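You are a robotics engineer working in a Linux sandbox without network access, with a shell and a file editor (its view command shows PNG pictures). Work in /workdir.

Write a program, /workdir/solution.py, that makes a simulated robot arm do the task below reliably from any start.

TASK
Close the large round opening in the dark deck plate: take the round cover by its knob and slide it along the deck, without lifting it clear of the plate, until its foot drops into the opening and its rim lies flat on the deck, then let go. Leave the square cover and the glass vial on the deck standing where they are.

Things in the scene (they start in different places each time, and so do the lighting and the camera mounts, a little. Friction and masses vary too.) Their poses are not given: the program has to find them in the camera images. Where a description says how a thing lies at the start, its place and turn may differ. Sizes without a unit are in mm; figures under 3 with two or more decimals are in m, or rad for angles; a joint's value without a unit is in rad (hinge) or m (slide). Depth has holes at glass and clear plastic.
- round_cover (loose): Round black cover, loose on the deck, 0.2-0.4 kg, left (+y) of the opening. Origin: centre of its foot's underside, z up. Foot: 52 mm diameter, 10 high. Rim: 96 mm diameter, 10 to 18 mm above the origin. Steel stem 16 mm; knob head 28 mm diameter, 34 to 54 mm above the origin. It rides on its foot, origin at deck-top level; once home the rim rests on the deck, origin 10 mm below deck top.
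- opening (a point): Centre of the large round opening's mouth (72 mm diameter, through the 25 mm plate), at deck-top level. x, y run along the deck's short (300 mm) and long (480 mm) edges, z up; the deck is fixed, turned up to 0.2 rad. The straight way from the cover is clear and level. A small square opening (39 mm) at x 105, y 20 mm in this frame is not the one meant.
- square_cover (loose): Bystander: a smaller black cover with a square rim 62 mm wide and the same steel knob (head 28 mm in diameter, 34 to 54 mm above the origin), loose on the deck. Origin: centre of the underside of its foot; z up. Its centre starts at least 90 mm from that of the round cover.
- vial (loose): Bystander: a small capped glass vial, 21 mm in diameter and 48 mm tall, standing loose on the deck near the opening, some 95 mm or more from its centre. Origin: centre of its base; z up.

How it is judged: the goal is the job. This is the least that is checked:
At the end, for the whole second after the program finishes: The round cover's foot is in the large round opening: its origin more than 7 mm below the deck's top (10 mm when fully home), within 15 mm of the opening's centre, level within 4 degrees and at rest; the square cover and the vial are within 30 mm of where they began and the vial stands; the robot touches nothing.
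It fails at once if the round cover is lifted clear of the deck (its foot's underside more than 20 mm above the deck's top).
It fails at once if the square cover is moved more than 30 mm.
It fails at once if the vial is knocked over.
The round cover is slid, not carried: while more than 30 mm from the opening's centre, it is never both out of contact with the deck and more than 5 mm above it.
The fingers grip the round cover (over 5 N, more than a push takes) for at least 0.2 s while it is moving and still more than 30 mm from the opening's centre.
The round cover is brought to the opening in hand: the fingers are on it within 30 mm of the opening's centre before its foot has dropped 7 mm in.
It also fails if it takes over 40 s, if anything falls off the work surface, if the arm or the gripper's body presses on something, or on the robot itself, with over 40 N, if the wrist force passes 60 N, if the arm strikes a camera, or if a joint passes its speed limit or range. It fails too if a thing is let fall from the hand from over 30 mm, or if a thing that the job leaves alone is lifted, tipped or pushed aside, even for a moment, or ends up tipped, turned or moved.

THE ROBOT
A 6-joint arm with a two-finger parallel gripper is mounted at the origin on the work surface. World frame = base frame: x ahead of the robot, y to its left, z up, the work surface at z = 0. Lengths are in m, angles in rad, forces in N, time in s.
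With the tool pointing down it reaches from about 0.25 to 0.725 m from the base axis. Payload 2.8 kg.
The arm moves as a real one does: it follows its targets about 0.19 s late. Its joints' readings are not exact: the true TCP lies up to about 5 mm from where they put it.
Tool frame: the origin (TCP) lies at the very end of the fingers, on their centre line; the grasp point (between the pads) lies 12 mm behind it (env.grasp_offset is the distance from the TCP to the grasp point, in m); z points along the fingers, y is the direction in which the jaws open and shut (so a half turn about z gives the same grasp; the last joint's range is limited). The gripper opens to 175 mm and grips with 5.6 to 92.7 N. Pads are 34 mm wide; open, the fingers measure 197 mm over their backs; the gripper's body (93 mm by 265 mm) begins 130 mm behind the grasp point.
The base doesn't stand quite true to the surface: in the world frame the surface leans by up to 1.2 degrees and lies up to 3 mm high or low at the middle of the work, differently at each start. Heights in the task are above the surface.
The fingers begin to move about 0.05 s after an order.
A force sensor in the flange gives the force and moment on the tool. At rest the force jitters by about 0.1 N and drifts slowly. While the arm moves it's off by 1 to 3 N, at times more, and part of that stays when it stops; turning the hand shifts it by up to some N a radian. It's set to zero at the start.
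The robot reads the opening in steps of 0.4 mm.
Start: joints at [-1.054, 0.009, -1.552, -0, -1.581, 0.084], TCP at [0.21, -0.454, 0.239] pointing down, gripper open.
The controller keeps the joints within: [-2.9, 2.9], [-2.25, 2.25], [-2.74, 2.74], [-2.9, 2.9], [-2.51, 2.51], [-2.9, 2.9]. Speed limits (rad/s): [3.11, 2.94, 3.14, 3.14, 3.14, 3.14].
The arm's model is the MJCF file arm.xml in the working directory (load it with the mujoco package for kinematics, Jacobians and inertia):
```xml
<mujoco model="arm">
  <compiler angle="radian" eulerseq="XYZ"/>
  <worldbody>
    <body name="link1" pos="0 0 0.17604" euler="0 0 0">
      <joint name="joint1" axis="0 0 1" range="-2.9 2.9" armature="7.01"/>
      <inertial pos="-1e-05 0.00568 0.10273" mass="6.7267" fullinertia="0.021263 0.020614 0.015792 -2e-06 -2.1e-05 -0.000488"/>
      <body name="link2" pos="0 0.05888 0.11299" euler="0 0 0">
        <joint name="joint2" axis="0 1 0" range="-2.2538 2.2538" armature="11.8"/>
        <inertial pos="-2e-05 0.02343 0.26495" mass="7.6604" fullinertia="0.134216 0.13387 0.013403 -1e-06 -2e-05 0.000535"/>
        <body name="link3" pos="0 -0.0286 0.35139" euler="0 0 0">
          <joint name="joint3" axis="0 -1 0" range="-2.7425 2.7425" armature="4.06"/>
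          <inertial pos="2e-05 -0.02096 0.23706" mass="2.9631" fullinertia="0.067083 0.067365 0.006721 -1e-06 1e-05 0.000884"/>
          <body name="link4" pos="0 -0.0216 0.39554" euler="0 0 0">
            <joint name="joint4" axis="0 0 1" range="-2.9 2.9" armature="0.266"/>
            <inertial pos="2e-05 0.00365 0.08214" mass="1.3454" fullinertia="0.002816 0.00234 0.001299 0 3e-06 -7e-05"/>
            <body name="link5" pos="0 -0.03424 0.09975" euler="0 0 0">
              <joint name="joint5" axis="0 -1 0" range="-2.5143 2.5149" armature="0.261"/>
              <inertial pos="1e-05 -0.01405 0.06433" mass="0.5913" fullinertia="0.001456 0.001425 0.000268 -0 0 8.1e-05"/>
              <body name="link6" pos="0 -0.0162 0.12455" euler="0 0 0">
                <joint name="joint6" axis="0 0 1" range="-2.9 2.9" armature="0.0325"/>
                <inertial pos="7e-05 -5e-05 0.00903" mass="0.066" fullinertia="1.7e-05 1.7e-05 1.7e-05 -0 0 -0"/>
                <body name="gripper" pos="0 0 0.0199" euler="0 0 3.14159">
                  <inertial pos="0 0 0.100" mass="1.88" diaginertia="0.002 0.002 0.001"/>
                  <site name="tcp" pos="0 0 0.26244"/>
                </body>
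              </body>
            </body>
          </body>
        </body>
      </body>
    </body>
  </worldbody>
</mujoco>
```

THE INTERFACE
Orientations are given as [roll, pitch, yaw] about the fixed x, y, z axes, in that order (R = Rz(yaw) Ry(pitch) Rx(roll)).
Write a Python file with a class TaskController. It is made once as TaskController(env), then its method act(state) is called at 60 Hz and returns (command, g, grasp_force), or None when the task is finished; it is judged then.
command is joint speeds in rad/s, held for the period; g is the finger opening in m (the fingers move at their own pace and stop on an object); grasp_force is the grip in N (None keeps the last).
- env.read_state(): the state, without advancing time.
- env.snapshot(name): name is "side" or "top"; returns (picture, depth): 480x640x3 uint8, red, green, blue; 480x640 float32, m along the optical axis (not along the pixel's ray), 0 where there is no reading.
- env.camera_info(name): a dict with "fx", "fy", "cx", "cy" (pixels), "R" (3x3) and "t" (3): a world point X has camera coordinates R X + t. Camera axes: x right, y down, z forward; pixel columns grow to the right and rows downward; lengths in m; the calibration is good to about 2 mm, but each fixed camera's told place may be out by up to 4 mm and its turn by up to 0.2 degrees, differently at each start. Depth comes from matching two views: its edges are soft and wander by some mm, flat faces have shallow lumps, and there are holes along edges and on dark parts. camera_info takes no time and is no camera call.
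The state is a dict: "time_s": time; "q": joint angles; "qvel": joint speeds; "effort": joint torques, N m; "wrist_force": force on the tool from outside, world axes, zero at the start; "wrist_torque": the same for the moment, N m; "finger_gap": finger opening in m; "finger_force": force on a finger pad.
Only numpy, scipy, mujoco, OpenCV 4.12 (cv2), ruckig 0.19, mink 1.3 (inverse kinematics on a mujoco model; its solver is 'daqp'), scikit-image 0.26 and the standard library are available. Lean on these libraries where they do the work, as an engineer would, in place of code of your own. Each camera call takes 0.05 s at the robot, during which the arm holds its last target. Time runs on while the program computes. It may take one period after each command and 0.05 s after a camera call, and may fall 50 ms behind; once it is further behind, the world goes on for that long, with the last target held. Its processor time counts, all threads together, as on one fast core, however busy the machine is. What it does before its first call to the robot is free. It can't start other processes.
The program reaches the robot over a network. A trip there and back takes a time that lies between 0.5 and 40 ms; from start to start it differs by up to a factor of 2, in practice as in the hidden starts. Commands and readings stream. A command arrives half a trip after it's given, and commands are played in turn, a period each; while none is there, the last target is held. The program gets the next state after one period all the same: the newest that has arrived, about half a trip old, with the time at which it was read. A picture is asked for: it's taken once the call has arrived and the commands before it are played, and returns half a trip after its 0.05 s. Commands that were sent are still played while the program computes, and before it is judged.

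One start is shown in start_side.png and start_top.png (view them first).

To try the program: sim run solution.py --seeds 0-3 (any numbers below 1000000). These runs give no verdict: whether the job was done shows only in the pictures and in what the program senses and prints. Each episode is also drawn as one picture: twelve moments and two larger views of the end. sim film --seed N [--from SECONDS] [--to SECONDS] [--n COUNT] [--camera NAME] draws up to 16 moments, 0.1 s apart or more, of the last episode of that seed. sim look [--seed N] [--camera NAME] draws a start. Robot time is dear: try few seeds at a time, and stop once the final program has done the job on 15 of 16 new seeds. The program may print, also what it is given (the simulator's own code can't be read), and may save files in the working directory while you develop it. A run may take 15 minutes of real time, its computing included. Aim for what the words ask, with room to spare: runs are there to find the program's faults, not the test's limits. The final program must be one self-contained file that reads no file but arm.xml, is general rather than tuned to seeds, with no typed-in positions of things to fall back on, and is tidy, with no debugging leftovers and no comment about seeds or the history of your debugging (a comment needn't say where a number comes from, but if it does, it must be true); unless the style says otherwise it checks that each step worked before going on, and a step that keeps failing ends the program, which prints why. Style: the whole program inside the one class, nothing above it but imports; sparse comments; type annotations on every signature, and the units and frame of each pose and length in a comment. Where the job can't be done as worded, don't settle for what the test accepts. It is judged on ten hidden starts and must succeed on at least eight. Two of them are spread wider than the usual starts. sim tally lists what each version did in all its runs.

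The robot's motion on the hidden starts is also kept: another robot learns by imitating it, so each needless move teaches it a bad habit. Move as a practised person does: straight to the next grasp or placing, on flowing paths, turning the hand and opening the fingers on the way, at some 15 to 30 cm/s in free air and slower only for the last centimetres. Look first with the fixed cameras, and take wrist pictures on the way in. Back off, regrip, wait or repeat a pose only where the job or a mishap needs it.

View /workdir/start_side.png

View /workdir/start_top.png

```bash
cd /workdir; ls -la; cat arm.xml | head -5; sim --help; sim run --help; sim look --help; nproc
```

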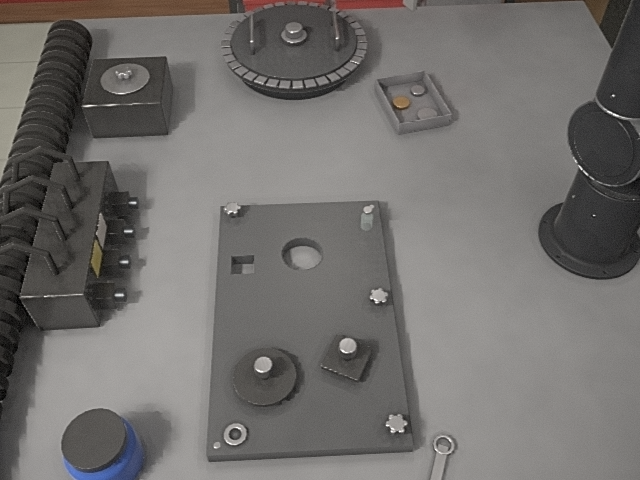

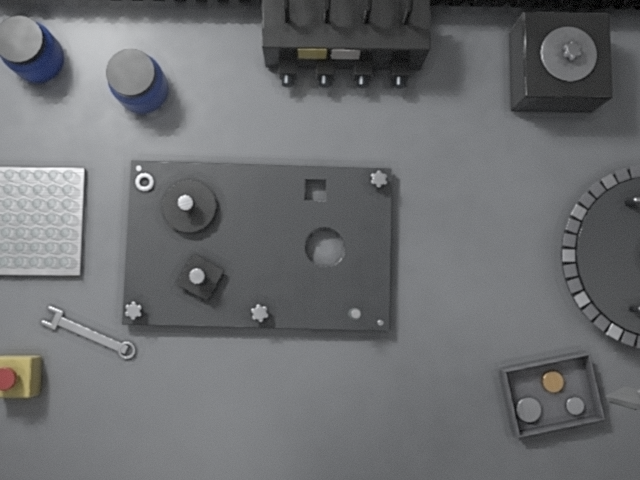

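```text
total 796
drwxr-xr-x  3 agent agent   4096 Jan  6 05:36 .
drwxr-xr-x 23 root  root    4096 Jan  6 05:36 ..
-rw-r--r--  1 agent agent   2090 Jan  1  1970 arm.xml
drwxr-xr-x  2 agent agent   4096 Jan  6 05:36 pics
-rw-r--r--  1 agent agent 413596 Jan  1  1970 start_side.png
-rw-r--r--  1 agent agent 383749 Jan  1  1970 start_top.png
<mujoco model="arm">
  <compiler angle="radian" eulerseq="XYZ"/>
  <worldbody>
    <body name="link1" pos="0 0 0.17604" euler="0 0 0">
      <joint name="joint1" axis="0 0 1" range="-2.9 2.9" armature="7.01"/>
usage: sim [-h] {run,look,film,tally} ...

positional arguments:
  {run,look,film,tally}

options:
  -h, --help            show this help message and exit
usage: sim run [-h] [--seeds SEEDS] [--film] program

positional arguments:
  program

options:
  -h, --help     show this help message and exit
  --seeds SEEDS
  --film
usage: sim look [-h] [--seed SEED] [--camera CAMERA]

options:
  -h, --help       show this help message and exit
  --seed SEED
  --camera CAMERA
4
```

```bash
cd /workdir; mkdir -p data; cat > cap.py <<'E'
import numpy as np, pickle, time, os
class TaskController:
    def __init__(s, env):
        s.env=env
    def act(s, st):
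        e=s.env; d={'st':st}
        for n in ('top','side'):
            d[n]=[e.snapshot(n) for _ in range(2)]; d[n+'_i']=e.camera_info(n)
        print(st, d['top_i'], d['side_i'], e.grasp_offset, e.read_state()['time_s'])
        k=int(abs(d['top_i']['t'][0])*1e7)
        pickle.dump(d,open(f'data/c{k}.pkl','wb')); print(k)
        return None
E
sim run cap.py --seeds 0-7; ls data pics
```

```text
seed 0: ran (1.5 s)
  peaks (forces smoothed over 0.04 s; joint_speed as a share of its limit): {'wrist_N': 0.02, 'joint_speed': 0.0}
  printed:
    {'time_s': 0.0, 'q': array([-1.05439903e+00,  8.91843139e-03, -1.55299899e+00,  1.14739019e-04,
           -1.58091080e+00,  8.35946812e-02]), 'qvel': array([ 0.00018286, -0.00026412, -0.00017114, -0.00027399, -0.0011956 ,
           -0.00029587]), 'effort': array([-1.36546636e-01, -2.53623835e+01,  2.57420406e+01, -1.63177871e+00,
            6.71053149e-02,  2.36983458e-02]), 'wrist_force': array([0., 0., 0.]), 'wrist_torque': array([-7.02159852e-05, -9.87961344e-04,  5.97628092e-04]), 'finger_force': 0.0, 'finger_gap': 0.17505} {'fx': 660.4045490944625, 'fy': 660.4045490944625, 'cx': 325.26250629740656, 'cy': 248.40475703982955, 'R': array([[-0.0059182 , -0.99994245, -0.00894787],
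           [-0.99335445,  0.00690727, -0.11488786],
           [ 0.11494306,  0.00820847, -0.99333817]]), 't': array([0.01802598, 0.52618374, 1.14307389])} {'fx': 658.4213223129831, 'fy': 658.4213223129831, 'cx': 320.7460537429595, 'cy': 240.51955562559888, 'R': array([[-0.9996087 ,  0.02418541,  0.01405428],
           [ 0.00979563,  0.77327907, -0.63399017],
           [-0.02620119, -0.63360441, -0.77321339]]), 't': array([0.52302229, 0.0228317 , 1.21261299])} 0.0115 0.2
    180259
seed 1: ran (1.51 s)
  peaks (forces smoothed over 0.04 s; joint_speed as a share of its limit): {'wrist_N': 0.03, 'joint_speed': 0.0}
  printed:
    {'time_s': 0.0, 'q': array([-1.05440551e+00,  8.91758871e-03, -1.55300202e+00,  1.03415753e-04,
           -1.58090850e+00,  8.36010578e-02]), 'qvel': array([-2.97644905e-04,  1.03911258e-05,  3.67546620e-04,  4.92513452e-04,
           -3.09310206e-04,  1.89184134e-04]), 'effort': array([  0.4134493 , -33.15156296,  25.75843643,  -1.50007822,
             0.12267272,   0.05505935]), 'wrist_force': array([0., 0., 0.]), 'wrist_torque': array([0.01145103, 0.00763358, 0.00431488]), 'finger_force': 0.0, 'finger_gap': 0.17505} {'fx': 660.4045490944625, 'fy': 660.4045490944625, 'cx': 325.26250629740656, 'cy': 248.40475703982955, 'R': array([[-2.01352121e-02, -9.99797166e-01, -4.46911400e-04],
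           [-9.93959452e-01,  2.00658752e-02, -1.07897953e-01],
           [ 1.07885036e-01, -1.72833636e-03, -9.94161874e-01]]), 't': array([0.03798975, 0.52458169, 1.16838774])} {'fx': 658.4213223129831, 'fy': 658.4213223129831, 'cx': 320.7460537429595, 'cy': 240.51955562559888, 'R': array([[-0.99811698,  0.06128762,  0.00251355],
           [ 0.04554348,  0.76791527, -0.6389303 ],
           [-0.04108871, -0.63761271, -0.76926052]]), 't': array([ 0.51896708, -0.0078651 ,  1.23872505])} 0.0115 0.2083
    379897
seed 2: ran (1.51 s)
  peaks (forces smoothed over 0.04 s; joint_speed as a share of its limit): {'wrist_N': 0.03, 'joint_speed': 0.0}
  printed:
    {'time_s': 0.0, 'q': array([-1.05439155e+00,  8.91550655e-03, -1.55300100e+00,  1.16519327e-04,
           -1.58091305e+00,  8.36028811e-02]), 'qvel': array([-0.00012613, -0.00045717,  0.00043906,  0.0002529 ,  0.00024903,
           -0.00035801]), 'effort': array([ -0.26121059, -33.04380153,  25.74159348,  -1.31639168,
             0.07711341,  -0.04243478]), 'wrist_force': array([0., 0., 0.]), 'wrist_torque': array([-0.00017579,  0.00166359,  0.0012545 ]), 'finger_force': 0.0, 'finger_gap': 0.17505} {'fx': 660.4045490944625, 'fy': 660.4045490944625, 'cx': 325.26250629740656, 'cy': 248.40475703982955, 'R': array([[ 0.0147902 , -0.99980266,  0.01326274],
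           [-0.99235703, -0.01630265, -0.1223182 ],
           [ 0.12251028, -0.01135226, -0.99240232]]), 't': array([0.00733611, 0.52793224, 1.16268749])} {'fx': 658.4213223129831, 'fy': 658.4213223129831, 'cx': 320.7460537429595, 'cy': 240.51955562559888, 'R': array([[-9.99931129e-01,  1.17165623e-02, -6.77146596e-04],
           [ 9.54966615e-03,  7.78748846e-01, -6.27263134e-01],
           [-6.82204046e-03, -6.27226401e-01, -7.78807102e-01]]), 't': array([0.53766215, 0.02332622, 1.23825265])} 0.0115 0.2083
    73361
seed 3: ran (1.51 s)
  peaks (forces smoothed over 0.04 s; joint_speed as a share of its limit): {'wrist_N': 0.03, 'joint_speed': 0.0}
  printed:
    {'time_s': 0.0, 'q': array([-1.05439084e+00,  8.92459889e-03, -1.55300223e+00,  1.21089266e-04,
           -1.58089738e+00,  8.35998865e-02]), 'qvel': array([-4.03663849e-04,  4.41522728e-04,  3.72034671e-04, -3.52649900e-05,
           -2.92526373e-04, -5.90967598e-04]), 'effort': array([-4.82933673e-01, -3.38985123e+01,  2.56607360e+01, -1.65745784e+00,
            3.25328580e-02, -8.42521134e-03]), 'wrist_force': array([0., 0., 0.]), 'wrist_torque': array([-0.00901476,  0.00141196,  0.00687218]), 'finger_force': 0.0, 'finger_gap': 0.17505} {'fx': 660.4045490944625, 'fy': 660.4045490944625, 'cx': 325.26250629740656, 'cy': 248.40475703982955, 'R': array([[ 0.02349912, -0.99962   , -0.01440993],
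           [-0.99371893, -0.02177809, -0.1097652 ],
           [ 0.10940967,  0.0168988 , -0.99385308]]), 't': array([0.03082014, 0.50628216, 1.16679857])} {'fx': 658.4213223129831, 'fy': 658.4213223129831, 'cx': 320.7460537429595, 'cy': 240.51955562559888, 'R': array([[-0.99959774,  0.02500587, -0.01338151],
           [ 0.02762935,  0.75210071, -0.65846878],
           [-0.00640134, -0.65857363, -0.75248907]]), 't': array([0.50825605, 0.026666  , 1.21141324])} 0.0115 0.2083
    308201
seed 4: ran (1.51 s)
  peaks (forces smoothed over 0.04 s; joint_speed as a share of its limit): {'wrist_N': 0.04, 'joint_speed': 0.0}
  printed:
    {'time_s': 0.0, 'q': array([-1.05440406e+00,  8.92542897e-03, -1.55300059e+00,  1.08553204e-04,
           -1.58090516e+00,  8.35998412e-02]), 'qvel': array([ 2.96881573e-05, -9.74481321e-06, -3.85487826e-04,  2.52133903e-04,
           -1.33353318e-03,  4.06457301e-04]), 'effort': array([ 3.39602343e-01, -2.58146173e+01,  2.56950593e+01, -1.50493782e+00,
           -1.16206211e-02, -3.23375087e-02]), 'wrist_force': array([0., 0., 0.]), 'wrist_torque': array([ 0.00159915, -0.00299094,  0.01399613]), 'finger_force': 0.0, 'finger_gap': 0.17505} {'fx': 660.4045490944625, 'fy': 660.4045490944625, 'cx': 325.26250629740656, 'cy': 248.40475703982955, 'R': array([[ 0.01314142, -0.99985717, -0.0106272 ],
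           [-0.99322668, -0.01182571, -0.11558946],
           [ 0.11544728,  0.01207423, -0.99324022]]), 't': array([0.02752128, 0.53016291, 1.17134406])} {'fx': 658.4213223129831, 'fy': 658.4213223129831, 'cx': 320.7460537429595, 'cy': 240.51955562559888, 'R': array([[-0.9959535 ,  0.08843329,  0.01600581],
           [ 0.05809499,  0.76940881, -0.63610931],
           [-0.06856825, -0.63260543, -0.77143293]]), 't': array([0.49740752, 0.00920893, 1.25044689])} 0.0115 0.2083
    275212
seed 5: ran (1.51 s)
  peaks (forces smoothed over 0.04 s; joint_speed as a share of its limit): {'wrist_N': 0.03, 'joint_speed': 0.0}
  printed:
    {'time_s': 0.0, 'q': array([-1.05439374e+00,  8.91465796e-03, -1.55300230e+00,  1.11715084e-04,
           -1.58091223e+00,  8.35965815e-02]), 'qvel': array([ 0.00014274,  0.00070677,  0.00011418, -0.00099258, -0.00043468,
           -0.00031693]), 'effort': array([ -0.24953731, -25.43621302,  25.68711042,  -1.25734101,
             0.02908886,   0.02754768]), 'wrist_force': array([0., 0., 0.]), 'wrist_torque': array([-0.01346975, -0.00473746, -0.00114916]), 'finger_force': 0.0, 'finger_gap': 0.17505} {'fx': 660.4045490944625, 'fy': 660.4045490944625, 'cx': 325.26250629740656, 'cy': 248.40475703982955, 'R': array([[-1.48067189e-02, -9.99890375e-01,  6.45948683e-06],
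           [-9.93841119e-01,  1.47164299e-02, -1.09832861e-01],
           [ 1.09820726e-01, -1.63268401e-03, -9.93950070e-01]]), 't': array([0.0255867 , 0.5151976 , 1.15717407])} {'fx': 658.4213223129831, 'fy': 658.4213223129831, 'cx': 320.7460537429595, 'cy': 240.51955562559888, 'R': array([[-0.99862043,  0.05004863, -0.01588633],
           [ 0.04875129,  0.77130114, -0.63460056],
           [-0.01950775, -0.63449956, -0.77267701]]), 't': array([0.51540333, 0.012238  , 1.22722261])} 0.0115 0.2083
    255867
seed 6: ran (1.51 s)
  peaks (forces smoothed over 0.04 s; joint_speed as a share of its limit): {'wrist_N': 0.03, 'joint_speed': 0.0}
  printed:
    {'time_s': 0.0, 'q': array([-1.05440585e+00,  8.91748733e-03, -1.55300212e+00,  1.06298918e-04,
           -1.58091361e+00,  8.36027237e-02]), 'qvel': array([-3.73396897e-04,  5.55876075e-04,  1.76077767e-04,  9.76721251e-05,
           -1.28003204e-03,  2.31305994e-04]), 'effort': array([  0.2438283 , -25.53206794,  25.7356911 ,  -1.13935199,
             0.13031626,   0.02640354]), 'wrist_force': array([0., 0., 0.]), 'wrist_torque': array([ 0.00166603, -0.00901417,  0.0062156 ]), 'finger_force': 0.0, 'finger_gap': 0.17505} {'fx': 660.4045490944625, 'fy': 660.4045490944625, 'cx': 325.26250629740656, 'cy': 248.40475703982955, 'R': array([[ 0.01191799, -0.9999274 , -0.00177902],
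           [-0.99638366, -0.01172602, -0.0841552 ],
           [ 0.08412823,  0.00277555, -0.99645107]]), 't': array([0.00695689, 0.53075305, 1.17166232])} {'fx': 658.4213223129831, 'fy': 658.4213223129831, 'cx': 320.7460537429595, 'cy': 240.51955562559888, 'R': array([[-0.99851554,  0.04522971,  0.03034768],
           [ 0.01477485,  0.76119934, -0.64834965],
           [-0.0524253 , -0.64693882, -0.76073764]]), 't': array([0.50521032, 0.04131748, 1.23376768])} 0.0115 0.2083
    69568
seed 7: ran (1.51 s)
  peaks (forces smoothed over 0.04 s; joint_speed as a share of its limit): {'wrist_N': 0.06, 'joint_speed': 0.0}
  printed:
    {'time_s': 0.0, 'q': array([-1.05439394e+00,  8.92089635e-03, -1.55234086e+00,  1.14488935e-04,
           -1.58090957e+00,  8.35972900e-02]), 'qvel': array([-0.00020424,  0.00019888,  0.00080711, -0.00037719,  0.00058515,
           -0.00056928]), 'effort': array([-4.29006776e-01, -2.54927684e+01,  3.14575393e+01, -1.56441095e+00,
            3.09203786e-02, -8.21197189e-02]), 'wrist_force': array([0., 0., 0.]), 'wrist_torque': array([ 0.01062252, -0.00370256, -0.00980782]), 'finger_force': 0.0, 'finger_gap': 0.17505} {'fx': 660.4045490944625, 'fy': 660.4045490944625, 'cx': 325.26250629740656, 'cy': 248.40475703982955, 'R': array([[ 0.02898868, -0.99915675, -0.02907644],
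           [-0.99040598, -0.02477856, -0.13594859],
           [ 0.13511348,  0.03273845, -0.99028912]]), 't': array([0.02466729, 0.52161277, 1.13885101])} {'fx': 658.4213223129831, 'fy': 658.4213223129831, 'cx': 320.7460537429595, 'cy': 240.51955562559888, 'R': array([[-0.99766241,  0.0631182 , -0.02618783],
           [ 0.06606504,  0.79292231, -0.60573065],
           [-0.01746771, -0.6060448 , -0.79523869]]), 't': array([ 0.5052565 , -0.02632717,  1.21861465])} 0.0115 0.2083
    246672
8 run
data:
c180259.pkl
c246672.pkl
c255867.pkl
c275212.pkl
c308201.pkl
c379897.pkl
c69568.pkl
c73361.pkl

pics:
```

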